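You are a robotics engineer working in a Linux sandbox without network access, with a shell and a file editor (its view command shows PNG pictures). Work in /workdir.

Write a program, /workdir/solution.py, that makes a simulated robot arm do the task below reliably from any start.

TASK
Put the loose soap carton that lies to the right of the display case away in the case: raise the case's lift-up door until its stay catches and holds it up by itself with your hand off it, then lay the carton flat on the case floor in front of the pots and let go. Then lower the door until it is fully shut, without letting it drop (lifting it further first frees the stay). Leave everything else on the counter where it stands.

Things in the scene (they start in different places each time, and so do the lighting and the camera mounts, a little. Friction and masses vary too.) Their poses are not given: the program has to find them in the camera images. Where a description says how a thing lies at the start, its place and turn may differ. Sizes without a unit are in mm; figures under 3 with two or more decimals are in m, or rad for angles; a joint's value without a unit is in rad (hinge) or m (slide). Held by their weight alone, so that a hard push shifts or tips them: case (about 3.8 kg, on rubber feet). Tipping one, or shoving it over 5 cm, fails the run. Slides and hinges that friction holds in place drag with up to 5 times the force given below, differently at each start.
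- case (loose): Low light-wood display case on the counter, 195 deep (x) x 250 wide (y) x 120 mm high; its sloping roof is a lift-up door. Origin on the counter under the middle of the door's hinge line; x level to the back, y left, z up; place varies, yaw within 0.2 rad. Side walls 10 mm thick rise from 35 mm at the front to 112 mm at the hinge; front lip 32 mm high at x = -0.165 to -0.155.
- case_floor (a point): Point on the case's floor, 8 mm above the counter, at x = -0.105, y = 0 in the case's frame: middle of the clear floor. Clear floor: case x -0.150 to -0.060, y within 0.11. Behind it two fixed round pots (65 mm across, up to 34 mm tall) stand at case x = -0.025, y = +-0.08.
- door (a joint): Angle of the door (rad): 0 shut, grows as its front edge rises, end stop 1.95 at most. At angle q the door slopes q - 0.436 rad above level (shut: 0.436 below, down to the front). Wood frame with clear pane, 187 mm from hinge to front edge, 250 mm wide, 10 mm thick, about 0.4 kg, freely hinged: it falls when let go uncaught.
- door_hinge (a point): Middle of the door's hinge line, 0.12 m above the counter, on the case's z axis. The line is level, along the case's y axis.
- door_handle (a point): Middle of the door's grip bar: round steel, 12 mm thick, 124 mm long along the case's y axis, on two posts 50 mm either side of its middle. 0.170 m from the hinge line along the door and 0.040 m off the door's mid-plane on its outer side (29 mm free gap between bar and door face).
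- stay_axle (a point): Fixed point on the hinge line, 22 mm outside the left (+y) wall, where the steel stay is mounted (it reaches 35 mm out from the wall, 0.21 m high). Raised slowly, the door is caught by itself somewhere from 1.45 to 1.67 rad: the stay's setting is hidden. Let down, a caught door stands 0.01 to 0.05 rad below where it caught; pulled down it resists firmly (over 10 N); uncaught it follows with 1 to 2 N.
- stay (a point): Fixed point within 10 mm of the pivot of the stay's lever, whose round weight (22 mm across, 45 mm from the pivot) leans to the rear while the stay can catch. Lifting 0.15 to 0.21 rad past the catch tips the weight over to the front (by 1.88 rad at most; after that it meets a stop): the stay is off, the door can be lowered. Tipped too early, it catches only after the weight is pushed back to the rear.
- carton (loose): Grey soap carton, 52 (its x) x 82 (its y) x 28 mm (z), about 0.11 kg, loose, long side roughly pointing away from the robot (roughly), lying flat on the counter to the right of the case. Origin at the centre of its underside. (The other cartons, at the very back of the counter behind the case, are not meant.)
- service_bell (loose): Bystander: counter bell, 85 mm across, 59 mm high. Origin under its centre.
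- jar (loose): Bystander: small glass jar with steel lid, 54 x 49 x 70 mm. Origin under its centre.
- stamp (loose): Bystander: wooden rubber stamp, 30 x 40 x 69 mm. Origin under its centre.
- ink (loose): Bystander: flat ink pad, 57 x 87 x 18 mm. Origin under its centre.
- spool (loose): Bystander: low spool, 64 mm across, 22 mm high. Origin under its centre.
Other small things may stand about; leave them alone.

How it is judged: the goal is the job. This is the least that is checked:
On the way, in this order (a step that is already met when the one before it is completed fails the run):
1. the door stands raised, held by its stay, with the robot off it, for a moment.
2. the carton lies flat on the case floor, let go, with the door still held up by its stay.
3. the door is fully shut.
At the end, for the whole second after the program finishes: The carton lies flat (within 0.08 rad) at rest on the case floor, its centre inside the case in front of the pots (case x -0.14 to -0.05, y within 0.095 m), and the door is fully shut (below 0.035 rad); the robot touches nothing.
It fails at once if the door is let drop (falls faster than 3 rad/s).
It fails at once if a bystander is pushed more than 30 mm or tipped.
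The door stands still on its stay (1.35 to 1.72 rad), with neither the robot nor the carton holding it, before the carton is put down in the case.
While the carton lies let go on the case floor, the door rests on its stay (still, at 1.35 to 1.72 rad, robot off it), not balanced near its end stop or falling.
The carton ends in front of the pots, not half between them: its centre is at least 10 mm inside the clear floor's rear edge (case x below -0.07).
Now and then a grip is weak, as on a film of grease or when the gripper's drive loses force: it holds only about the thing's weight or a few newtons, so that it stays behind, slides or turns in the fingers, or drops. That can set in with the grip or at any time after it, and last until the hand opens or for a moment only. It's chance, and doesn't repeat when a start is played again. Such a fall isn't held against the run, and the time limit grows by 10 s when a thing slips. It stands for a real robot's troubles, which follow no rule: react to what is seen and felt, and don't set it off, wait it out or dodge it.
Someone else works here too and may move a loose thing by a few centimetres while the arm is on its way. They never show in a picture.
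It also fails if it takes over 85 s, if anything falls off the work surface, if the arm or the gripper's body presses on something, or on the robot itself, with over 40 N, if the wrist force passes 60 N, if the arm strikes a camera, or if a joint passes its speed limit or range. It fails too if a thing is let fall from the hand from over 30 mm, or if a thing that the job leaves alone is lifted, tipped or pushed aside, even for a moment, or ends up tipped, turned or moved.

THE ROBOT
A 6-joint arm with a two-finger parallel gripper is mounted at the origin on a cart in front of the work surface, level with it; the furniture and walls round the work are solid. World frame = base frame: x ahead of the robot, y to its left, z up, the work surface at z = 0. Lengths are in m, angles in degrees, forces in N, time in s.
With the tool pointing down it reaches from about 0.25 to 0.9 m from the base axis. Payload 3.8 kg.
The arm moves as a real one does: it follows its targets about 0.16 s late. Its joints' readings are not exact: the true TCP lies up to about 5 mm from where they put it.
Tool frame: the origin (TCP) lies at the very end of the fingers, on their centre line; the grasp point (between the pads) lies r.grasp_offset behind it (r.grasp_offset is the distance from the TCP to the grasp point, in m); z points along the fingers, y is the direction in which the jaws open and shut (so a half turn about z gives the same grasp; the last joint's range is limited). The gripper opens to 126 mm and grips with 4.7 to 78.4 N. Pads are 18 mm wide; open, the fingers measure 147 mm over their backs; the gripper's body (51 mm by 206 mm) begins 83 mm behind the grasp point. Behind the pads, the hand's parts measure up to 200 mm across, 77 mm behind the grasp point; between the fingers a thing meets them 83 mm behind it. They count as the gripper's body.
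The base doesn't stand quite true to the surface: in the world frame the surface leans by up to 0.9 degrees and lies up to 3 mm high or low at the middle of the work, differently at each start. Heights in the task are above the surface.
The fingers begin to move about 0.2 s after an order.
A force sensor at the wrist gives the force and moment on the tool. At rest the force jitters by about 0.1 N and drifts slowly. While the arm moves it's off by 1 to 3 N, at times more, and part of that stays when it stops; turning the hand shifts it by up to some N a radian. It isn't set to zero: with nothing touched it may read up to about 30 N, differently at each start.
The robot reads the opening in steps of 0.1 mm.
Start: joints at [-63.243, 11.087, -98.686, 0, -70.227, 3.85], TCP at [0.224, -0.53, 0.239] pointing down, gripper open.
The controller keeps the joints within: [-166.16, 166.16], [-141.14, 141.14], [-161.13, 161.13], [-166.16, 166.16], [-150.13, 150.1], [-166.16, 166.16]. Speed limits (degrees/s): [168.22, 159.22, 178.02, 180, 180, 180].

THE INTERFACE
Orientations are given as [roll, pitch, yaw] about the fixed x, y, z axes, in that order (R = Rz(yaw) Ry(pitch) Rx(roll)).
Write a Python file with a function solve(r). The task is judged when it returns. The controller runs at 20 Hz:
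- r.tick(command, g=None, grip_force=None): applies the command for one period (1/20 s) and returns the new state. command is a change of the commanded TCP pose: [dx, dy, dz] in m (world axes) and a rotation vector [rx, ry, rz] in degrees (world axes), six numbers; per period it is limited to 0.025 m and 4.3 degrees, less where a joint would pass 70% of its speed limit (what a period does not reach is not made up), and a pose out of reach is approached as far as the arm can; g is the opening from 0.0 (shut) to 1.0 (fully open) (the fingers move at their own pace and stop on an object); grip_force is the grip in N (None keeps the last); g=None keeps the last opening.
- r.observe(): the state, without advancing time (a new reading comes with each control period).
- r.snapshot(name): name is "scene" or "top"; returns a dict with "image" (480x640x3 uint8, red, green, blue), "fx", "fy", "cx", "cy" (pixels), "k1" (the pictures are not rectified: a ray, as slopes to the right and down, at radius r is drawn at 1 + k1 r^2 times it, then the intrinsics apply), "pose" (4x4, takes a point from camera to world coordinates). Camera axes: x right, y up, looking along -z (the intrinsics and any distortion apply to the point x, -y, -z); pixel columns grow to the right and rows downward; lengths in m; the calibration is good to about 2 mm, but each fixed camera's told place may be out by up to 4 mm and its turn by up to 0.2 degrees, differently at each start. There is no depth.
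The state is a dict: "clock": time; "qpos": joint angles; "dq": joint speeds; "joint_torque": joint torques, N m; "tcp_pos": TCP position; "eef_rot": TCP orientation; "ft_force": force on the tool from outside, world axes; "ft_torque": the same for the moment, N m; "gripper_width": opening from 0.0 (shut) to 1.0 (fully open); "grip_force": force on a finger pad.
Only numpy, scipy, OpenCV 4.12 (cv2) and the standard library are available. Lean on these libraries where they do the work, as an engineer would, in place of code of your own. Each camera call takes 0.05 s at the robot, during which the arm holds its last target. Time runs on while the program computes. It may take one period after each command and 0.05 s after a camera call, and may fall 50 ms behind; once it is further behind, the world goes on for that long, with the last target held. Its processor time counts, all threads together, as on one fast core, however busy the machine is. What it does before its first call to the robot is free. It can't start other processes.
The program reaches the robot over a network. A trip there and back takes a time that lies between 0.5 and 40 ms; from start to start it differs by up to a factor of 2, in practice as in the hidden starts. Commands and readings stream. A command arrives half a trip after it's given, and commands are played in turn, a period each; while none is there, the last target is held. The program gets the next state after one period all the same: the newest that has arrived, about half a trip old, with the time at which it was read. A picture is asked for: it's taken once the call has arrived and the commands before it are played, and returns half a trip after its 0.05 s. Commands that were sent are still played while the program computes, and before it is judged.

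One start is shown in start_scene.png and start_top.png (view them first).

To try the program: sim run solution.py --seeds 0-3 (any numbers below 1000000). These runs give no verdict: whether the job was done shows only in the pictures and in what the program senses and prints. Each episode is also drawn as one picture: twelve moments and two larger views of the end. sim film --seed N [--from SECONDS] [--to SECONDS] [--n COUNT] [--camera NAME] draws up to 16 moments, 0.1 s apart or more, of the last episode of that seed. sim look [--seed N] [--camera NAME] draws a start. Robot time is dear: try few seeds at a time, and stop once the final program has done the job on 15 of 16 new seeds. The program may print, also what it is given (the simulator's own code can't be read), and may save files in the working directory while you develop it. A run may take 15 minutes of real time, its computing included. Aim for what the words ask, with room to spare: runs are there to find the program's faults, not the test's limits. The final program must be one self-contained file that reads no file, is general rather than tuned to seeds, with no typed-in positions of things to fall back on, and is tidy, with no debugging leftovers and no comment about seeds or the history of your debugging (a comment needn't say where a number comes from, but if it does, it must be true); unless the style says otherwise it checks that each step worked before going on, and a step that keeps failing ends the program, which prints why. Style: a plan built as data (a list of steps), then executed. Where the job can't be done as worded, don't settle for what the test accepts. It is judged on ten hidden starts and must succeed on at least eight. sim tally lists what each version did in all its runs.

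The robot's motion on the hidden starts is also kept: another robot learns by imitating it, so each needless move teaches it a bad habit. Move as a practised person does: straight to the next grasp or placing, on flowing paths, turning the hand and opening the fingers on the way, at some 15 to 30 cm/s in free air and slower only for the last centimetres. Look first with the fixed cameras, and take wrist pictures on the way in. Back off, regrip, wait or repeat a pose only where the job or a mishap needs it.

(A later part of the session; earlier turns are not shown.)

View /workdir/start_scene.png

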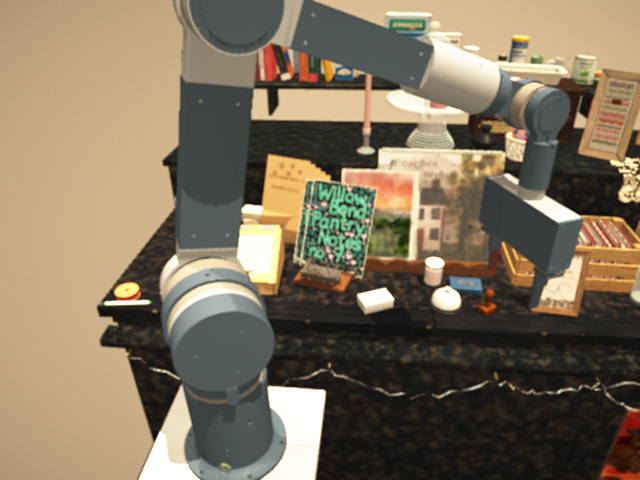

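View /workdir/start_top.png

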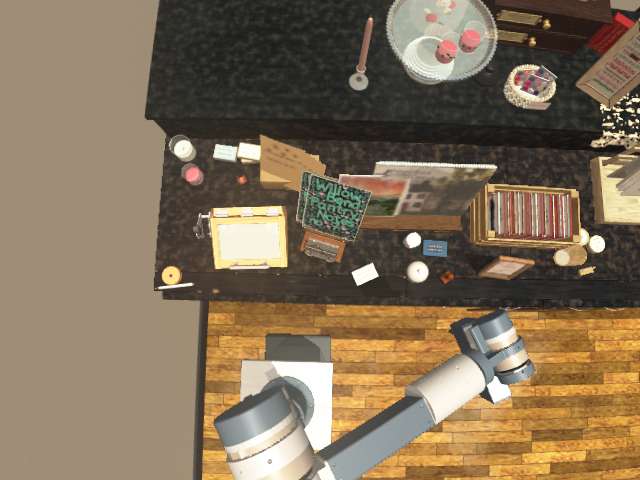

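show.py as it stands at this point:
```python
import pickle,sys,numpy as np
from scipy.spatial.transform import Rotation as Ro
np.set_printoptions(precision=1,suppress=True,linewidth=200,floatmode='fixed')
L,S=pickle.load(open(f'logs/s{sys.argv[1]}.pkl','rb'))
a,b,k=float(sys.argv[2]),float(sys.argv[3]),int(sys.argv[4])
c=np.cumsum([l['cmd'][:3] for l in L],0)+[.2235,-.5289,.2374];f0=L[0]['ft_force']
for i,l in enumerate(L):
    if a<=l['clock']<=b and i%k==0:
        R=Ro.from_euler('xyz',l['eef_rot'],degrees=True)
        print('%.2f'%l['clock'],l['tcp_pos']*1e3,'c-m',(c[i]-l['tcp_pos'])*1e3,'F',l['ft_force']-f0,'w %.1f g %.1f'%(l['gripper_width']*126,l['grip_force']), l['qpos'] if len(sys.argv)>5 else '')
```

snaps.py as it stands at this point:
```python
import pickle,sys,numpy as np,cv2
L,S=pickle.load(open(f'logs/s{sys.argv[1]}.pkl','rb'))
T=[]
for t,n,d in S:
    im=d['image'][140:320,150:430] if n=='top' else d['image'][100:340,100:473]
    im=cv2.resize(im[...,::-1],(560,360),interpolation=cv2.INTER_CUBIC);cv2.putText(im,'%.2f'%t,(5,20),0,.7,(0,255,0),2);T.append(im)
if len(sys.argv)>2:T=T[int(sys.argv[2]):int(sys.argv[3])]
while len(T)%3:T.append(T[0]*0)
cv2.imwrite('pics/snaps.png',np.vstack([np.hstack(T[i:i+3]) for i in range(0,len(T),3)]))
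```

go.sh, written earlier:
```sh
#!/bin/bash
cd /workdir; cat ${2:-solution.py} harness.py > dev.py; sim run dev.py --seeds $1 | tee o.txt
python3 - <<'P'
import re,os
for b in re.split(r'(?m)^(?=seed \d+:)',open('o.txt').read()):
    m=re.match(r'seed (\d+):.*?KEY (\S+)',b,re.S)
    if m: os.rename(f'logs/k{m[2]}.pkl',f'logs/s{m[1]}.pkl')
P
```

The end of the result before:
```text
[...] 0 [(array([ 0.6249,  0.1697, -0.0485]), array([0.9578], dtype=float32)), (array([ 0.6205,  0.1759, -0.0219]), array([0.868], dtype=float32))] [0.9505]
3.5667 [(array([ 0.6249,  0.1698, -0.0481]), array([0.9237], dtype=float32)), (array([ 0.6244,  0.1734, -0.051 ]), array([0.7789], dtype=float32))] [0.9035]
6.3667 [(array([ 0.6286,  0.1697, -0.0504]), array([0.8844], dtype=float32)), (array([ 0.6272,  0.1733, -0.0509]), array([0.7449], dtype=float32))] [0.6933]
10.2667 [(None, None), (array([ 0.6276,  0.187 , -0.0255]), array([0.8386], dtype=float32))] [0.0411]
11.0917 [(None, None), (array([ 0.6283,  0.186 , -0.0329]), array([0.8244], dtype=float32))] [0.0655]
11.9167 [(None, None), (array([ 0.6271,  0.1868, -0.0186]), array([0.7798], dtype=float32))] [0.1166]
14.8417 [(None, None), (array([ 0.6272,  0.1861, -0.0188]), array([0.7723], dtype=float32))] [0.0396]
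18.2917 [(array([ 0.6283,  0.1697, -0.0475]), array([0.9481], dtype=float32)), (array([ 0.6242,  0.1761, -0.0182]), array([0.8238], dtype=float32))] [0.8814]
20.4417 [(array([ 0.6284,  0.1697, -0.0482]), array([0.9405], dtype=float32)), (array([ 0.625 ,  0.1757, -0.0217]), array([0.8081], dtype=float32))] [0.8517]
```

```bash
cd /workdir; cat >> solution.py <<'E'

    def front_of_clutter(self, xs, ys):
        """The least x at which something stands out from the dark counter, within xs by ys."""
        patch = self.sample(np.stack(np.broadcast_arrays(xs[:, None], ys, 0.0), -1), self.shot["image"])
        light = (patch.max(axis=2) > 140).astype(np.uint8)
        rows = cv2.morphologyEx(light, cv2.MORPH_OPEN, np.ones((3, 3))).any(axis=1)
        return xs[rows].min(initial=xs[-1])


# ---------------------------------------------------------------- motion

# `passing` is called as the hand passes the waypoint; a true result ends the move there.
Waypoint = namedtuple("Waypoint", "pos rot speed passing", defaults=[None])


def timed(knots, durations):
    """One sample per tick of a smoothed path through `knots`, and the tick of each knot."""
    times = np.concatenate([[0.0], np.cumsum(np.maximum(durations, 1e-3))]) / DT
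    ticks = np.arange(2 - BLEND_TICKS, np.ceil(times[-1]) + BLEND_TICKS)
    window = np.hanning(BLEND_TICKS + 4)[2:-2]
    columns = [np.convolve(np.interp(ticks, times, column), window / window.sum(), "valid")
               for column in np.transpose(knots)]
    return np.transpose(columns), np.round(times[1:] + BLEND_TICKS // 2 - 1).astype(int)


class Arm:
    """Streams hand poses to the controller and keeps what the robot senses."""

    def __init__(self, robot):
        self.robot = robot
        self.state = robot.observe()
        self.pos = np.array(self.state["tcp_pos"])
        self.rot = Rotation.from_euler("xyz", self.state["eef_rot"], degrees=True)
        self.targets = [(self.pos, self.rot)] * LAG_TICKS
        self.forces = [np.array(self.state["ft_force"])] * 8
        self.opening = self.grip_force = None

    @property
    def width(self):
        return self.state["gripper_width"] * FULL_OPENING

    def force(self, ticks=1):
        return np.mean(self.forces[-ticks:], axis=0)

    def look(self, camera):
        return Picture(self.robot.snapshot(camera))

    def fingers(self, opening, force=None):
        """Order an opening; it goes out with the next tick."""
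        self.opening, self.grip_force = opening / FULL_OPENING, force

    def send(self, pos, rot):
        shift, turn = pos - self.pos, (rot * self.rot.inv()).as_rotvec(degrees=True)
        share = 1 / max(1.0, np.linalg.norm(shift) / 0.024, np.linalg.norm(turn) / 4.2)
        self.state = self.robot.tick(share * np.concatenate([shift, turn]), self.opening, self.grip_force)
        self.pos = self.pos + share * shift
        self.rot = Rotation.from_rotvec(share * turn, degrees=True) * self.rot
        self.targets.append((self.pos, self.rot))
        self.forces.append(np.array(self.state["ft_force"]))

    def hold(self, ticks, until=lambda: False):
        for _ in range(ticks):
            if until():
                return True
            self.send(self.pos, self.rot)
        return until()

    def halt(self):
        """Stop where the hand is, taking back the lead of the target."""
        pos, rot = self.targets[-LAG_TICKS]
        for _ in range(3):
            self.send(pos, rot)

    def glide(self, *waypoints, until=lambda: False):
        """Move through the waypoints without stopping. Returns whether the end was reached."""
        points = np.array([self.pos] + [w.pos for w in waypoints])
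        rots = Rotation.concatenate([self.rot] + [w.rot for w in waypoints])
        durations = np.maximum(np.linalg.norm(np.diff(points, axis=0), axis=1) / [w.speed for w in waypoints],
                               (rots[1:] * rots[:-1].inv()).magnitude() / TURN_RATE)
        order = np.arange(len(points))
        samples, passed_at = timed(np.column_stack([points, order]), durations)
        turning = Slerp(order, rots)(np.clip(samples[:, 3], 0, order[-1]))
        for tick, sample in enumerate(samples):
            self.send(sample[:3], turning[tick])
            if until():
                self.halt()
                return False
            if np.linalg.norm(self.forces[-1] - self.forces[-8]) > BUMP_FORCE:
                self.halt()
                raise Setback("the hand bumped into something", AGAIN)
            if any(w.passing and at == tick and w.passing() for w, at in zip(waypoints, passed_at)):
                return False
        return True

    def close(self, force):
        """Shut the fingers and wait until they have come to rest."""
        self.fingers(0.0, force)
        self.hold(30, lambda: self.state["grip_force"] > 0.5 * force or self.width < 0.002)
        self.hold(2)

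    def release(self, opening):
        """Open the fingers and wait until they are off the thing."""
        held = self.width
        self.fingers(opening)
        self.hold(4)
        if not self.hold(20, lambda: self.width > min(held + 0.008, opening - 0.002)):
            raise Setback("the fingers do not open")

    def back(self, distance, speed=MEDIUM):
        """A waypoint straight behind the fingers."""
        return Waypoint(self.pos - self.rot.apply(UP) * distance, self.rot, speed)


# ---------------------------------------------------------------- the job

class Job:
    """The steps of the plan and what they have found out."""

    def __init__(self, robot):
        self.arm = Arm(robot)
        self.case = None
        self.carton = None
        self.carton_base = 0.0              # height of what the carton lies on
        self.scene_bias = np.zeros(3)       # from the scene camera's poses to the top camera's
        self.lane_x = None                  # the clear strip of counter along which to carry
        self.door = 0.0
        self.rest = None                    # angle at which the door stands on its stay
        self.handle_shift = np.zeros(3)     # where the handle is felt less where it is seen
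        self.on_handle = False
        self.pick_height = None

    # Looking

    def survey(self):
        top = self.arm.look("top")
        self.case = top.find(case_outline(shut=True), (0.65, 0, 0), (0.2, 0.45, 0.2), (0.012, 0.012, 0.1))
        if self.case is None:
            raise Setback("the case is not in sight", AGAIN)
        x, y, _ = self.case
        self.carton = top.find(carton_outline(), (x - 0.17, y - 0.42, 0), (0.15, 0.28, 1.5), (0.008, 0.008, 0.25))
        if self.carton is None:
            raise Setback("the carton is not in sight", AGAIN)
        xs = np.arange(min(self.carton[0], x - 0.165) - 0.02, x - 0.08, 0.003)
        self.lane_x = top.front_of_clutter(xs, np.arange(self.carton[1] + 0.06, y - 0.17, 0.003)) - 0.06
        seen = self.carton_from_scene()
        if seen is not None:
            self.scene_bias = self.carton - seen
        print("case", self.case, "carton", self.carton, "lane", self.lane_x)

    def carton_from_scene(self):
        scene = self.arm.look("scene")
        view = to_local(self.carton, scene.eye)
        model = carton_outline(self.carton_base, view / np.linalg.norm(view))
        return scene.find(model, self.carton, (0.063, 0.063, 0.6), (0.007, 0.007, 0.2))

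    def carton_moved(self):
        """Look again from the scene camera, which sees under the approaching hand."""
        seen = self.carton_from_scene()
        print("carton seen", None if seen is None else seen + self.scene_bias - self.carton)
        if seen is None or not differs(seen + self.scene_bias, self.carton):
            return False
        self.carton = seen + self.scene_bias
        return True

    def case_moved(self, top=None):
        top = top or self.arm.look("top")
        shut = self.door == 0.0
        model = case_outline(shut)
        seen = top.find(model, self.case, (0.056, 0.056, 0.21), (0.008, 0.008, 0.07))
        print("case seen", None if seen is None else (seen - self.case, top.match(model, [seen, self.case])))
        if seen is None or not differs(seen, self.case):
            return False
        new, old = top.match(model, [seen, self.case])
        if new < old + (0.05 if shut else 0.2):
            return False
        self.case = seen
        return True

    def door_looks_shut(self, top):
        return top.match(outline(*pane_edges()), self.case, gap=0.007)[0] > GOOD_MATCH

    # The door

    def handle_grip(self, angle, back=0.0, speed=SLOW, passing=None):
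        """The hand on the handle at a door angle, or `back` short of it.

        The round bar turns between the pads, so the hand stays nearly upright; with the
        door raised the jaws then lie along the handle's path.
        """
        rot = hand_rotation(self.case[2], np.radians(np.interp(angle, (0, 1.6), (24, 12))), np.pi / 2)
        bar = to_world(self.case, door_point(angle, HANDLE_ALONG, 0.0, HANDLE_OFF)) + self.handle_shift
        return Waypoint(bar + rot.apply(UP) * (HANDLE_DEPTH - back), rot, speed, passing)

    def jaw_axis(self):
        """The direction of the jaws that points to the back of the case."""
        return self.arm.rot.apply([0, 1, 0])

    def swing(self, *legs, until=lambda: False):
        """Move the door through (angle, rad/s) legs. Returns whether the end was reached."""
        angles = np.array([self.door] + [angle for angle, _ in legs])
        samples, _ = timed(angles[:, None], np.abs(np.diff(angles)) / [rate for _, rate in legs])
        done = [self.door] * LAG_TICKS
        for self.door in samples[:, 0]:
            done.append(self.door)
            self.arm.send(*self.handle_grip(self.door)[:2])
            if self.arm.width < BAR / 2:
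                raise Setback("the handle slipped out of the fingers", "recover the door")
            if until():
                self.arm.halt()
                self.door = done[-LAG_TICKS]
                return False
        return True

    def resistance(self, direction):
        """A test for the raised door resisting a move up (+1) or down (-1).

        Along the jaws the pads carry no friction, and a firm push spreads the fingers.
        """
        arm = self.arm
        free_force, free_width = arm.force(3), arm.width
        return lambda: (-direction * (arm.force() - free_force) @ self.jaw_axis() > 4.5
                        or arm.width > free_width + 0.002)

    def grip_handle(self):
        """Close on the bar and centre the hand on it; an off-centre bar keeps the fingers apart."""
        arm = self.arm
        free = arm.force(3)
        arm.close(LIGHT_GRIP)
        for _ in range(3):
            if not BAR + 0.001 < arm.width < HANDLE_OPENING - 0.004:
                break
            side = np.sign((arm.force() - free) @ self.jaw_axis())
            print("centre", arm.width, arm.force() - free)
            self.handle_shift = self.handle_shift + self.jaw_axis() * side * (arm.width - BAR) / 2
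            for _ in range(LAG_TICKS + 1):
                arm.send(*self.handle_grip(self.door)[:2])
        if abs(arm.width - BAR) > 0.003:
            arm.release(HANDLE_OPENING)
            raise Setback("the fingers missed the handle", AGAIN)
        self.on_handle = True

    def reach_handle(self, *way):
        """Come in along the fingers, and aim anew if the case has been moved meanwhile."""
        for _ in range(3):
            if self.arm.glide(*way, self.handle_grip(self.door, 0.035, MEDIUM), self.handle_grip(self.door)):
                return
            way = [self.handle_grip(self.door, 0.06, MEDIUM, self.case_moved)]
        raise Setback("the case keeps moving", AGAIN)

    def take_shut_door(self):
        self.door, self.handle_shift = 0.0, np.zeros(3)
        self.arm.fingers(HANDLE_OPENING, LIGHT_GRIP)
        self.reach_handle(self.handle_grip(0.0, 0.085, FAST, self.case_moved))
        self.grip_handle()

    def raise_door(self):
        """Raise the door in stages, after each easing it down to feel whether the stay has caught."""
        arm = self.arm
        arm.fingers(0.0, FIRM_GRIP)
        legs, lowest_rest = [(0.08, 0.5), (1.30, 1.05)], LOWEST_REST

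        def relax_when_high():
            if self.door > 0.9:
                arm.fingers(0.0, LIGHT_GRIP)

        for trial in TRIAL_ANGLES:
            self.swing(*legs, (trial, 0.45), until=relax_when_high)
            arm.hold(2)
            resists = self.resistance(-1)
            if not self.swing((lowest_rest - 0.03, 0.16), until=resists) or arm.hold(LAG_TICKS, resists):
                self.rest = self.door
                print("rest", self.rest)
                return
            legs, lowest_rest = [], trial - SETTLING
        raise Setback("the stay does not catch")

    def let_go_of_door(self):
        self.arm.release(RELEASE_OPENING)
        self.on_handle = False

    def take_raised_door(self):
        arm = self.arm
        grip = self.handle_grip(self.door, 0.05, FAST)
        turn = Slerp([0, 1], Rotation.concatenate([arm.rot, grip.rot]))
        height = to_local(self.case, grip.pos)[2]

        def check_and_narrow():
            arm.fingers(RELEASE_OPENING + 0.004, LIGHT_GRIP)
            return self.check_carton_laid()

        way = [Waypoint(to_world(self.case, (-0.155, 0, 0.12)), arm.rot, FAST, check_and_narrow),
               Waypoint(to_world(self.case, (-0.185, 0, 0.24)), turn(0.35), FAST),
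               Waypoint(to_world(self.case, (-0.150, 0, height)), turn(0.70), FAST), grip]
        if arm.pos[2] > 0.2:
            way = [grip]
        elif arm.pos[2] < 0.05:
            way.insert(0, arm.back(0.03))
        self.reach_handle(*way)
        self.grip_handle()

    def free_stay(self):
        """Lift the door until the stay is off, and bring it down past where it stood."""
        for extra in (0.0, 0.05, 0.10):
            top = min(self.rest + FREE_BEYOND_REST, HIGHEST_LIFT) + extra
            print("lifted", self.swing((top, 0.35), until=self.resistance(+1)), self.door)
            self.arm.hold(2)
            if self.swing((self.rest + 0.03, 0.6), (self.rest - 0.09, 0.25), until=self.resistance(-1)):
                return
        raise Setback("the stay does not come off")

    def lower_door(self):
        arm = self.arm
        arm.fingers(0.0, FIRM_GRIP)
        self.swing((0.22, 1.05), (0.08, 0.45))
        carrying = arm.force(3)
        print("seated", self.swing((-0.05, 0.14), until=lambda: (arm.force() - carrying) @ arm.rot.apply(-UP) > 5.0), self.door)

    def leave_shut_door(self):
        self.let_go_of_door()
        self.door = 0.0
        self.arm.glide(self.arm.back(0.08))
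        top = self.arm.look("top")
        self.case_moved(top)
        if not self.door_looks_shut(top):
            raise Setback("the door is not shut")

    def recover_door(self):
        pass

    # The carton

    def carton_grip(self, back=0.0, speed=SLOW, passing=None):
        """The hand across the carton's length, or `back` short of it."""
        rot = hand_rotation(self.carton[2], CARTON_TILT)
        middle = np.array([*self.carton[:2], self.carton_base + CARTON_TIP_HEIGHT + 0.008])
        return Waypoint(middle + rot.apply(UP) * (0.008 / np.cos(CARTON_TILT) - back), rot, speed, passing)

    def pick_carton(self):
        arm = self.arm
        way = []
        if arm.pos[2] > 0.25:
            off = arm.back(0.05)
            turn = Slerp([0, 1], Rotation.concatenate([arm.rot, self.carton_grip().rot]))
            clear = to_world(self.case, (-0.14, -0.05, off.pos[2]))
            way = [off, Waypoint(clear, turn(0.15), FAST, lambda: arm.fingers(CARTON_OPENING, CARTON_GRIP))]
        else:
            arm.fingers(CARTON_OPENING, CARTON_GRIP)
        for _ in range(4):
            if arm.glide(*way, self.carton_grip(0.085, FAST, self.carton_moved), self.carton_grip(0.035, MEDIUM),
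                         self.carton_grip(0.005), self.carton_grip(0.0, CREEP)):
                break
            way = []
        else:
            raise Setback("the carton keeps moving", AGAIN)
        arm.close(CARTON_GRIP)
        print("carton width", arm.width)
        if abs(arm.width - CARTON[1]) > 0.005:
            raise Setback("the fingers missed the carton", "find the carton again")

    def carton_lost(self):
        return self.arm.width < CARTON[1] - 0.012

    def lay_carton(self):
        arm = self.arm
        lift = arm.pos[2] - self.carton_base
        def over_floor(x, y, height, speed, passing=None):
            return Waypoint(to_world(self.case, (x + 0.003, y, height + lift)), hand_rotation(self.case[2], CARTON_TILT), speed, passing)
        turn = Slerp([0, 1], Rotation.concatenate([arm.rot, hand_rotation(self.case[2], CARTON_TILT)]))
        x, y, _ = arm.pos
        corner = to_world(self.case, (-0.165, -0.125, 0))
        way = [Waypoint(arm.pos + UP * 0.025, arm.rot, MEDIUM),
               Waypoint(np.array([min(self.lane_x, x + 0.02), y + max(0.03, (x - self.lane_x) / 2), lift + 0.035]), turn(0.2), FAST),
               Waypoint(np.array([self.lane_x, corner[1] - 0.11, lift + 0.04]), turn(0.9), FAST),
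               Waypoint(np.array([self.lane_x + 0.01, corner[1] - 0.04, lift + 0.07]), turn(1), FAST, self.case_moved),
               over_floor(FLOOR_X - 0.015, -0.02, 0.07, FAST), over_floor(FLOOR_X, 0, 0.05, MEDIUM),
               over_floor(FLOOR_X, 0, FLOOR_Z + 0.014, SLOW)]
        arm.glide(*way, until=self.carton_lost)
        if self.carton_lost():
            raise Setback("the carton slipped out of the fingers", "find the carton again")
        carrying = arm.force(3)
        print("touch", arm.glide(over_floor(FLOOR_X, 0, FLOOR_Z - 0.012, CREEP), until=lambda: (arm.force() - carrying)[2] > 4.0), arm.pos[2] - lift)
        arm.release(CARTON_OPENING)

    def check_carton_laid(self):
        top = self.arm.look("top")
        centre = (*to_world(self.case, (FLOOR_X, 0, 0))[:2], self.case[2])
        seen = top.find(carton_outline(FLOOR_Z), centre, (0.05, 0.1, 0.6), (0.007, 0.007, 0.2))
        print("laid", None if seen is None else (to_local(self.case, [*seen[:2], 0]), top.match(carton_outline(FLOOR_Z), seen)))
        return False


def differs(pose, other):
    return np.linalg.norm(pose[:2] - other[:2]) > MOVED or abs(pose[2] - other[2]) > 0.1


AGAIN = "again"
PLAN = [Job.survey, Job.take_shut_door, Job.raise_door, Job.let_go_of_door, Job.pick_carton, Job.lay_carton,
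        Job.take_raised_door, Job.free_stay, Job.lower_door, Job.leave_shut_door]


def solve(r):
    np.set_printoptions(precision=4, suppress=True)
    job = Job(r)
    for step in PLAN:
        print(step.__name__)
        step(job)
E
./go.sh 5
```

```text
seed 5: ran (21.33 s, 0.07 s of it while the program computed)
  peaks (forces smoothed over 0.04 s; joint_speed as a share of its limit): {'wrist_N': 27.9, 'joint_speed': 0.48}
  printed:
    [0.00] survey
    [0.00] case [ 0.6248  0.1699 -0.047 ] carton [ 0.4197 -0.3024 -0.0289] lane 0.44174535116260666
    [0.00] take_shut_door
    [3.00] case seen (array([ 0.0001, -0.0002, -0.0015]), array([0.9496, 0.9465], dtype=float32))
    [4.58] centre 0.014022194039315155 [ 9.6936 -8.813  -0.228 ]
    [4.88] raise_door
    [11.07] rest 1.5739999999999994
    [11.07] let_go_of_door
    [11.38] pick_carton
    [14.03] carton seen [0.0001 0.     0.0037]
    [15.71] carton width 0.0816662967660114
    [15.71] lay_carton
    [17.21] case seen (array([0.0005, 0.01  , 0.0064]), array([0.7652, 0.6298], dtype=float32))
    [19.38] touch False 0.015399999999999983
    [19.68] take_raised_door
    Traceback (most recent call last):
      File "/workdir/dev.py", line 590, in solve
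        try: _solve(R)
             ~~~~~~^^^
      File "/workdir/dev.py", line 575, in solve
        step(job)
        ~~~~^^^^^
      File "/workdir/dev.py", line 467, in take_raised_door
        self.reach_handle(*way)
        ~~~~~~~~~~~~~~~~~^^^^^^
      File "/workdir/dev.py", line 414, in reach_handle
        if self.arm.glide(*way, self.handle_grip(self.door, 0.035, MEDIUM), self.handle_grip(self.door)):
           ~~~~~~~~~~~~~~^^^^^^^^^^^^^^^^^^^^^^^^^^^^^^^^^^^^^^^^^^^^^^^^^^^^^^^^^^^^^^^^^^^^^^^^^^^^^^^
      File "/workdir/dev.py", line 259, in glide
        raise Setback("the hand bumped into something", AGAIN)
    program.Setback: the hand bumped into something
    
    KEY 38.3361
seed 5 drawn, picture: /workdir/pics/film_20_5.png
1 run
```

```bash
cd /workdir; python3 show.py 5 3 5 2; python3 show.py 5 5 10 3; python3 show.py 5 10 12.5 1;python3 show.py 5 14 16 3; python3 show.py 5 18.2 22 1; python3 snaps.py 5
```

View /workdir/pics/snaps.png

```text
3.12 [419.1 155.1 147.9] c-m [ 10.4  20.1 -10.1] F [-0.1 -3.2  0.3] w 44.0 g 0.0 
3.23 [423.7 165.8 143.3] c-m [ 12.4  13.0 -18.6] F [-0.8 -2.8  2.0] w 44.0 g 0.0 
3.33 [430.5 173.5 136.4] c-m [ 11.8   5.0 -25.3] F [-1.5 -2.9  2.8] w 44.0 g 0.0 
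3.42 [435.9 178.3 124.0] c-m [ 11.2  -0.1 -23.9] F [-3.1 -2.8 -0.9] w 44.0 g 0.0 
3.52 [441.4 179.6 111.5] c-m [  9.2  -1.5 -19.2] F [-0.5 -1.9 -1.2] w 44.0 g 0.0 
3.62 [446.2 179.5 101.4] c-m [  7.3  -1.5 -15.6] F [-1.8 -2.4 -1.4] w 44.0 g 0.0 
3.73 [450.3 178.8  93.3] c-m [  6.0  -1.0 -13.9] F [ 0.2 -1.6 -0.4] w 44.0 g 0.0 
3.83 [453.7 177.9  86.1] c-m [  5.1  -0.2 -12.4] F [-0.7 -2.9 -1.2] w 44.0 g 0.0 
3.92 [456.6 177.1  79.3] c-m [ 3.9  0.5 -9.1] F [-1.5 -2.7 -0.4] w 44.0 g 0.0 
4.03 [458.5 176.3  73.5] c-m [ 2.5  1.3 -4.5] F [ 0.4 -2.5 -0.2] w 44.0 g 0.0 
4.12 [459.5 175.8  70.1] c-m [ 1.5  1.8 -1.2] F [-1.0 -2.2 -0.5] w 44.0 g 0.0 
4.22 [460.0 175.9  69.3] c-m [ 0.9  1.7 -0.4] F [-0.7 -2.5 -0.2] w 44.0 g 0.0 
4.33 [460.7 176.4  69.7] c-m [ 0.3  1.2 -0.8] F [-0.7 -2.4  0.2] w 42.3 g 0.0 
4.42 [461.3 176.9  70.2] c-m [-0.3  0.7 -1.3] F [-0.2 -2.5  0.1] w 24.9 g 0.0 
4.53 [462.1 177.2  70.8] c-m [-1.2  0.4 -1.9] F [  9.3 -11.4  -0.2] w 14.7 g 5.0 
4.62 [462.6 177.1  71.1] c-m [-0.7  0.5 -1.7] F [10.2 -9.1 -0.3] w 13.8 g 5.0 
4.72 [463.0 177.1  71.3] c-m [-1.1  0.5 -2.0] F [ 9.9 -9.5 -0.4] w 12.9 g 5.0 
4.83 [463.6 177.1  71.7] c-m [-1.7  0.5 -2.3] F [ 4.9 -8.4 -1.4] w 11.7 g 5.0 
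4.92 [463.6 177.0  71.7] c-m [-1.7  0.5 -2.0] F [ 4.9 -7.9 -1.4] w 11.7 g 8.0 
5.12 [463.5 177.1  71.7] c-m [-3.5  0.5  7.6] F [  7.4 -11.5  -0.9] w 11.7 g 8.1 
5.28 [462.6 176.7  76.4] c-m [-4.6  1.1 23.6] F [ 2.3  3.5 -3.6] w 11.7 g 8.0 
5.42 [460.4 174.5  93.5] c-m [-1.5  3.2 33.2] F [-6.8  7.1 -4.9] w 11.7 g 8.0 
5.58 [459.6 174.3 118.8] c-m [ 4.6  3.2 34.7] F [-3.1 -6.4 -3.8] w 11.7 g 8.0 
5.72 [462.6 173.8 144.9] c-m [11.1  3.2 34.2] F [-12.9  -6.2   0.0] w 11.7 g 8.0 
5.88 [470.3 173.3 169.9] c-m [16.8  3.1 32.8] F [-20.0  -9.6   4.5] w 13.9 g 8.0 
6.03 [484.0 172.9 196.9] c-m [19.9  2.7 27.2] F [-13.4 -12.1   3.5] w 18.8 g 5.3 
6.17 [502.2 173.0 222.2] c-m [21.7  1.7 20.2] F [-11.7  -8.7   5.8] w 22.7 g 4.8 
6.33 [523.3 173.3 242.3] c-m [21.0  0.4 13.7] F [-9.9 -3.8  5.1] w 11.7 g 5.0 
6.47 [544.5 172.4 257.1] c-m [14.3  0.6  6.3] F [-4.6 -3.8  2.2] w 11.7 g 5.0 
6.62 [560.7 171.7 265.5] c-m [9.1 0.8 2.4] F [-2.3 -0.0  2.5] w 11.7 g 5.0 
6.78 [570.0 171.3 269.2] c-m [10.7  0.7  2.3] F [-4.9 -2.2  1.5] w 11.7 g 5.0 
6.92 [580.0 170.9 272.4] c-m [8.5 0.7 1.1] F [-3.2 -2.5  0.9] w 11.7 g 5.0 
7.08 [588.5 170.6 274.6] c-m [ 1.9  0.9 -0.5] F [-2.8 -2.9  2.6] w 11.7 g 5.0 
7.22 [591.0 170.5 275.0] c-m [-0.7  1.0 -1.1] F [-2.3 -2.7  3.0] w 11.7 g 5.0 
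7.38 [590.7 170.6 275.0] c-m [-2.0  1.0 -1.4] F [-2.2 -2.9  3.3] w 11.7 g 5.0 
7.53 [590.7 170.6 275.0] c-m [-5.7  1.2 -2.3] F [-2.4 -2.9  3.4] w 11.7 g 5.0 
7.67 [587.7 169.4 273.5] c-m [-6.7  2.5 -2.0] F [-2.6  5.8  5.3] w 11.7 g 5.0 
7.83 [583.2 169.3 272.0] c-m [-6.0  2.9 -1.6] F [-2.6  2.7  5.9] w 11.7 g 5.0 
7.97 [578.3 169.7 270.3] c-m [-5.1  2.6 -1.2] F [-2.5 -0.3  6.3] w 11.7 g 5.0 
8.12 [573.8 170.0 268.6] c-m [-4.5  2.6 -0.9] F [-2.6 -1.8  5.5] w 11.7 g 5.0 
8.28 [570.1 170.1 267.2] c-m [-4.7  2.6 -1.0] F [-2.8 -0.9  4.2] w 11.7 g 5.0 
8.43 [566.2 170.3 265.9] c-m [-4.0  2.5 -1.0] F [ 0.2 -4.3 -2.9] w 11.7 g 5.0 
8.57 [562.0 170.6 264.5] c-m [-1.0  2.3 -0.1] F [ 2.2 -7.2 -6.6] w 11.7 g 5.0 
8.72 [560.1 170.8 263.8] c-m [0.9 2.1 0.6] F [ 2.5 -9.0 -8.6] w 11.7 g 5.0 
8.88 [560.0 170.8 263.7] c-m [1.0 2.1 0.6] F [ 1.6 -8.9 -7.8] w 11.7 g 5.0 
9.03 [560.0 170.8 263.7] c-m [3.4 2.0 1.6] F [ 1.7 -9.1 -7.9] w 11.7 g 5.0 
9.18 [560.1 170.9 263.9] c-m [11.7  1.5  4.7] F [ 0.8 -8.8 -9.2] w 11.7 g 5.0 
9.32 [567.5 172.5 269.0] c-m [15.4 -0.7  3.1] F [ 2.1 -4.9 -8.4] w 11.7 g 5.0 
9.47 [579.6 172.4 273.7] c-m [14.6 -1.0  1.1] F [-2.1 -8.5 -2.9] w 11.7 g 5.0 
9.62 [591.9 171.8 277.3] c-m [13.0 -1.0 -0.6] F [-1.9 -7.2  0.4] w 11.7 g 5.0 
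9.78 [602.9 171.6 279.4] c-m [ 7.5 -1.0 -2.1] F [-1.6 -7.8  2.2] w 11.7 g 5.0 
9.93 [610.3 171.2 280.1] c-m [ 0.6 -0.7 -2.6] F [-2.8 -2.5  7.2] w 11.7 g 5.0 
10.03 [612.0 171.1 280.2] c-m [-1.2 -0.5 -2.8] F [-2.6 -2.1  6.6] w 11.7 g 5.0 
10.07 [612.2 171.1 280.2] c-m [-1.6 -0.5 -2.8] F [-2.5 -2.5  6.9] w 11.7 g 5.0 
10.12 [612.2 171.1 280.2] c-m [-2.2 -0.5 -2.9] F [-2.4 -2.2  6.6] w 11.7 g 5.0 
10.18 [612.2 171.1 280.2] c-m [-3.0 -0.4 -3.0] F [-2.3 -2.3  6.8] w 11.7 g 5.0 
10.22 [612.2 171.1 280.2] c-m [-4.1 -0.4 -3.1] F [-2.4 -2.2  6.6] w 11.7 g 5.0 
10.28 [612.2 171.1 280.2] c-m [-5.4 -0.3 -3.3] F [-2.5 -2.0  6.4] w 11.7 g 5.0 
10.32 [612.2 171.1 280.2] c-m [-6.8 -0.3 -3.4] F [-2.1 -2.0  6.7] w 11.7 g 5.0 
10.38 [612.2 171.1 280.2] c-m [-8.2 -0.2 -3.6] F [-2.4 -2.3  6.7] w 11.7 g 5.0 
10.43 [612.0 171.0 280.0] c-m [-9.3 -0.1 -3.6] F [-1.6 -0.1 10.8] w 11.7 g 5.0 
10.47 [611.1 170.7 279.5] c-m [-9.9  0.3 -3.4] F [-1.7  2.8  9.4] w 11.7 g 5.0 
10.53 [609.8 170.2 279.0] c-m [-9.9  0.8 -3.1] F [-2.3  4.6  8.2] w 11.7 g 5.0 
10.57 [608.2 169.6 278.4] c-m [-9.7  1.5 -2.8] F [-1.6  5.7  6.4] w 11.7 g 5.0 
10.62 [606.6 169.0 277.9] c-m [-9.5  2.2 -2.5] F [-0.9  6.4  5.3] w 11.7 g 5.0 
10.68 [604.9 168.8 277.5] c-m [-9.1  2.5 -2.4] F [-1.7  5.9  6.3] w 11.7 g 5.0 
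10.72 [603.2 168.7 277.1] c-m [-8.7  2.6 -2.3] F [-0.8  5.8  6.1] w 11.7 g 5.0 
10.78 [601.3 168.7 276.8] c-m [-8.2  2.7 -2.2] F [-0.7  5.0  5.2] w 11.7 g 5.0 
10.82 [599.8 168.9 276.5] c-m [-8.1  2.6 -2.2] F [0.2 2.0 6.7] w 11.7 g 5.0 
10.88 [598.6 169.0 276.3] c-m [-8.2  2.5 -2.3] F [ 1.8 -1.5  7.0] w 11.7 g 5.0 
10.93 [597.4 169.2 276.1] c-m [-8.4  2.4 -2.5] F [ 3.6 -3.8  7.0] w 11.8 g 5.0 
10.97 [596.3 169.3 276.0] c-m [-1.9  2.0 -1.1] F [ 6.4 -5.5  7.7] w 11.8 g 5.0 
11.03 [595.3 169.4 275.9] c-m [-0.8  1.9 -1.0] F [ 7.7 -6.2  7.4] w 11.8 g 5.0 
11.07 [595.0 169.4 275.9] c-m [-0.6  1.9 -1.0] F [ 9.8 -5.2  5.8] w 11.9 g 5.0 
11.12 [595.0 169.4 275.9] c-m [-0.5  1.9 -1.0] F [ 9.0 -5.7  4.9] w 11.8 g 5.0 
11.18 [595.1 169.4 276.0] c-m [-0.7  1.9 -1.2] F [ 9.2 -6.6 -0.6] w 11.8 g 5.0 
11.22 [595.2 169.5 276.2] c-m [-0.8  1.9 -1.3] F [ 9.6 -7.5 -3.9] w 11.8 g 5.0 
11.28 [595.2 169.5 276.2] c-m [-0.8  1.9 -1.3] F [10.0 -7.4 -3.8] w 11.8 g 5.0 
11.32 [595.2 169.5 276.2] c-m [-0.8  1.8 -1.3] F [ 7.2 -5.7 -3.4] w 13.5 g 3.5 
11.38 [595.1 169.5 276.1] c-m [-0.6  1.8 -1.2] F [ 0.2 -2.2 -0.5] w 20.8 g 0.2 
11.43 [595.1 169.5 276.1] c-m [-0.8  1.8 -0.7] F [-0.2 -2.5  0.2] w 25.4 g 0.0 
11.47 [595.1 169.5 276.1] c-m [-1.1  1.8  0.9] F [-0.4 -2.3  0.0] w 27.1 g 0.0 
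11.53 [595.1 169.5 276.1] c-m [-1.8  1.9  4.0] F [ 0.1 -2.3 -0.2] w 27.7 g 0.0 
11.57 [594.6 169.3 276.2] c-m [-2.3  2.2  8.7] F [ 0.2 -2.4 -0.2] w 27.9 g 0.0 
11.62 [594.0 169.1 276.7] c-m [-3.1  2.4 14.3] F [ 0.3 -2.5  0.2] w 27.9 g 0.0 
11.68 [593.2 169.2 277.8] c-m [-3.9  2.3 20.6] F [ 0.0 -2.8  0.2] w 28.0 g 0.0 
11.72 [592.1 169.5 279.9] c-m [-5.0  1.9 25.8] F [-0.3 -2.4 -1.3] w 28.0 g 0.0 
11.78 [590.8 169.8 284.4] c-m [-7.4  0.6 27.8] F [-0.4 -3.2 -1.1] w 28.0 g 0.0 
11.82 [589.5 170.1 291.1] c-m [-11.6  -1.7  26.1] F [-0.8 -3.5  0.3] w 28.0 g 0.0 
11.88 [587.9 170.3 299.4] c-m [-17.8  -5.0  21.4] F [ 0.7 -4.1  1.2] w 28.0 g 0.0 
11.93 [585.3 170.0 307.6] c-m [-25.2  -8.9  15.2] F [ 1.0 -2.5  0.8] w 28.0 g 0.0 
11.97 [582.0 169.2 315.9] c-m [-33.4 -13.2   7.7] F [ 1.2 -1.7  0.0] w 28.0 g 0.0 
12.03 [577.3 167.4 323.3] c-m [-41.3 -17.0   0.5] F [ 0.5 -1.6  3.1] w 28.0 g 0.0 
12.07 [569.8 164.2 328.0] c-m [-46.6 -19.5  -4.2] F [ 0.9  0.7 -0.4] w 28.0 g 0.0 
12.12 [559.4 159.8 330.1] c-m [-48.3 -21.3  -6.7] F [ 2.8 -1.0  2.2] w 28.0 g 0.0 
12.18 [547.1 154.7 330.6] c-m [-46.9 -23.0  -8.4] F [ 1.3 -3.3  2.5] w 28.0 g 0.0 
12.22 [534.0 149.2 330.4] c-m [-42.9 -25.5 -10.6] F [ 0.9 -2.2  2.5] w 28.0 g 0.0 
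12.28 [521.0 143.5 330.0] c-m [-36.9 -29.2 -13.9] F [ 0.7 -0.1  0.2] w 28.0 g 0.0 
12.32 [509.1 136.7 329.1] c-m [-29.9 -33.0 -18.1] F [-3.6  0.1  2.1] w 28.0 g 0.0 
12.38 [498.3 128.8 327.4] c-m [-22.6 -36.6 -22.3] F [-0.6 -3.0  2.0] w 28.0 g 0.0 
12.43 [490.2 120.5 324.7] c-m [-17.1 -40.3 -26.1] F [-1.4 -1.8  0.7] w 28.0 g 0.0 
12.47 [484.5 111.0 320.8] c-m [-13.9 -43.0 -28.7] F [ 0.6 -0.5  1.0] w 29.6 g 0.0 
14.21 [ 399.1 -290.7   95.9] c-m [  1.5 -10.6 -22.6] F [-2.3 -0.6 -0.7] w 105.9 g 0.0 
14.36 [ 402.6 -299.1   81.7] c-m [  5.5  -3.0 -29.4] F [-1.3 -1.6 -0.2] w 105.9 g 0.0 
14.51 [ 407.4 -302.8   60.9] c-m [  5.9   0.6 -23.1] F [-1.7 -0.8 -0.8] w 105.9 g 0.0 
14.66 [ 412.2 -303.7   43.9] c-m [  4.7   1.4 -16.2] F [-1.6 -0.8 -0.1] w 105.9 g 0.0 
14.81 [ 416.6 -303.5   31.8] c-m [  3.5   1.1 -12.7] F [-2.4 -2.0 -1.1] w 105.9 g 0.0 
14.96 [ 419.9 -303.3   22.2] c-m [ 2.0  0.8 -8.1] F [-1.1 -0.6 -0.4] w 105.9 g 0.0 
15.11 [ 421.8 -303.1   16.1] c-m [ 0.8  0.6 -3.8] F [-2.1 -0.6 -1.0] w 105.9 g 0.0 
15.26 [ 422.7 -303.2   13.8] c-m [-0.0  0.7 -1.8] F [-2.4 -0.9 -0.6] w 105.9 g 0.0 
15.41 [ 423.0 -303.3   13.4] c-m [-0.4  0.8 -1.4] F [-1.9 -1.2 -0.5] w 105.9 g 0.0 
15.56 [ 423.1 -303.3   13.4] c-m [-0.4  0.9 -1.4] F [-2.0 -0.7 -0.6] w 87.0 g 0.0 
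15.71 [ 423.1 -303.4   13.4] c-m [-0.5  1.0 -1.4] F [-3.3  0.6  3.9] w 81.7 g 15.0 
15.86 [ 423.1 -303.4   13.4] c-m [-0.5  1.0  4.0] F [-3.7  0.9  5.3] w 81.7 g 15.0 
18.23 [521.1 172.3  62.0] c-m [  1.8   2.4 -15.5] F [-2.3 -0.4 -1.6] w 81.7 g 15.0 
18.28 [522.0 173.1  57.6] c-m [  1.0   1.6 -14.5] F [-2.6 -0.4 -2.3] w 81.7 g 15.0 
18.33 [522.9 173.7  53.8] c-m [  0.1   1.0 -13.8] F [-2.7 -0.2 -1.8] w 81.7 g 15.0 
18.38 [524.0 174.5  50.8] c-m [ -1.0   0.2 -13.2] F [-1.7 -0.9 -1.4] w 81.7 g 15.0 
18.43 [525.2 175.3  48.1] c-m [ -2.2  -0.6 -12.4] F [-1.0 -0.9 -1.4] w 81.7 g 15.0 
18.48 [526.1 176.1  45.6] c-m [ -3.1  -1.4 -11.0] F [ 0.2 -2.4 -1.2] w 81.7 g 15.0 
18.53 [526.2 176.3  43.0] c-m [-3.2 -1.6 -8.8] F [-0.7 -1.4 -2.4] w 81.7 g 15.0 
18.58 [525.5 176.1  40.3] c-m [-2.5 -1.4 -6.3] F [-0.5 -1.2 -2.4] w 81.7 g 15.0 
18.63 [524.5 175.7  38.1] c-m [-1.5 -1.0 -4.2] F [-2.5 -0.8 -2.3] w 81.7 g 15.0 
18.68 [523.7 175.4  36.6] c-m [-0.7 -0.7 -2.9] F [-2.1 -1.0 -2.3] w 81.7 g 15.0 
18.73 [523.3 175.2  35.8] c-m [-0.3 -0.5 -2.6] F [-1.7 -1.2 -1.5] w 81.7 g 15.0 
18.78 [523.3 175.3  35.6] c-m [-0.3 -0.6 -3.0] F [-1.5 -0.9 -1.7] w 81.7 g 15.0 
18.83 [523.5 175.4  35.5] c-m [-0.5 -0.7 -3.8] F [-1.9 -0.9 -1.5] w 81.7 g 15.0 
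18.88 [523.6 175.5  35.3] c-m [-0.6 -0.8 -4.6] F [-1.9 -1.0 -1.2] w 81.7 g 15.0 
18.93 [523.7 175.6  34.8] c-m [-0.7 -0.9 -5.2] F [-1.6 -0.7 -1.6] w 81.7 g 15.0 
18.98 [523.6 175.7  34.0] c-m [-0.6 -1.0 -5.5] F [-1.4 -0.6 -1.4] w 81.7 g 15.0 
19.03 [523.4 175.7  32.9] c-m [-0.5 -1.0 -5.5] F [-1.7 -0.4 -1.5] w 81.7 g 15.0 
19.08 [523.2 175.6  31.7] c-m [-0.2 -0.9 -5.4] F [-1.8 -1.0 -1.6] w 81.7 g 15.0 
19.13 [523.1 175.3  30.3] c-m [-0.1 -0.6 -5.2] F [-1.8 -0.5 -1.7] w 81.7 g 15.0 
19.18 [523.1 174.9  29.1] c-m [-0.1 -0.2 -5.0] F [-2.0 -0.1 -1.8] w 81.7 g 15.0 
19.23 [523.1 174.6  27.9] c-m [-0.1  0.1 -4.9] F [-5.7 -1.2  7.5] w 81.7 g 15.0 
19.28 [523.6 174.6  27.3] c-m [-0.6  0.1  0.1] F [-14.0  -0.3  27.7] w 81.7 g 15.1 
19.33 [523.9 174.5  26.8] c-m [-0.9  0.1  0.6] F [-13.5  -1.4  26.7] w 81.7 g 15.1 
19.38 [524.0 174.5  26.7] c-m [-1.0  0.1  0.7] F [-11.8  -0.8  25.5] w 81.7 g 15.1 
19.43 [524.0 174.5  26.7] c-m [-1.0  0.2  0.7] F [-10.4  -1.2  24.9] w 81.7 g 15.1 
19.48 [524.0 174.6  26.7] c-m [-1.0  0.1  0.7] F [-7.6 -1.9 22.8] w 81.7 g 15.1 
19.53 [524.0 174.6  26.7] c-m [-1.0  0.1  0.6] F [-6.4 -2.5 21.5] w 81.7 g 15.1 
19.58 [524.0 174.6  26.7] c-m [-1.0  0.1  0.6] F [-5.8 -2.5 20.9] w 81.7 g 15.1 
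19.63 [523.6 174.3  26.3] c-m [-0.6  0.4  1.1] F [-2.3 -0.0 -2.7] w 83.4 g 0.0 
19.68 [523.8 174.4  26.5] c-m [-0.8  0.3  0.9] F [-0.4  0.2  0.4] w 90.8 g 0.0 
19.73 [523.7 174.4  26.5] c-m [-0.9  0.3  1.5] F [-1.2 -0.3  0.4] w 99.8 g 0.0 
19.78 [523.5 174.4  26.3] c-m [-0.5  0.3  1.1] F [-1.4 -0.9 -0.9] w 103.9 g 0.0 
19.83 [523.2 174.5  26.2] c-m [-0.3  0.2  1.2] F [-1.9 -1.0 -0.6] w 105.3 g 0.0 
19.88 [523.1 174.5  26.1] c-m [-0.1  0.2  1.2] F [-1.3 -0.8 -0.6] w 105.7 g 0.0
```

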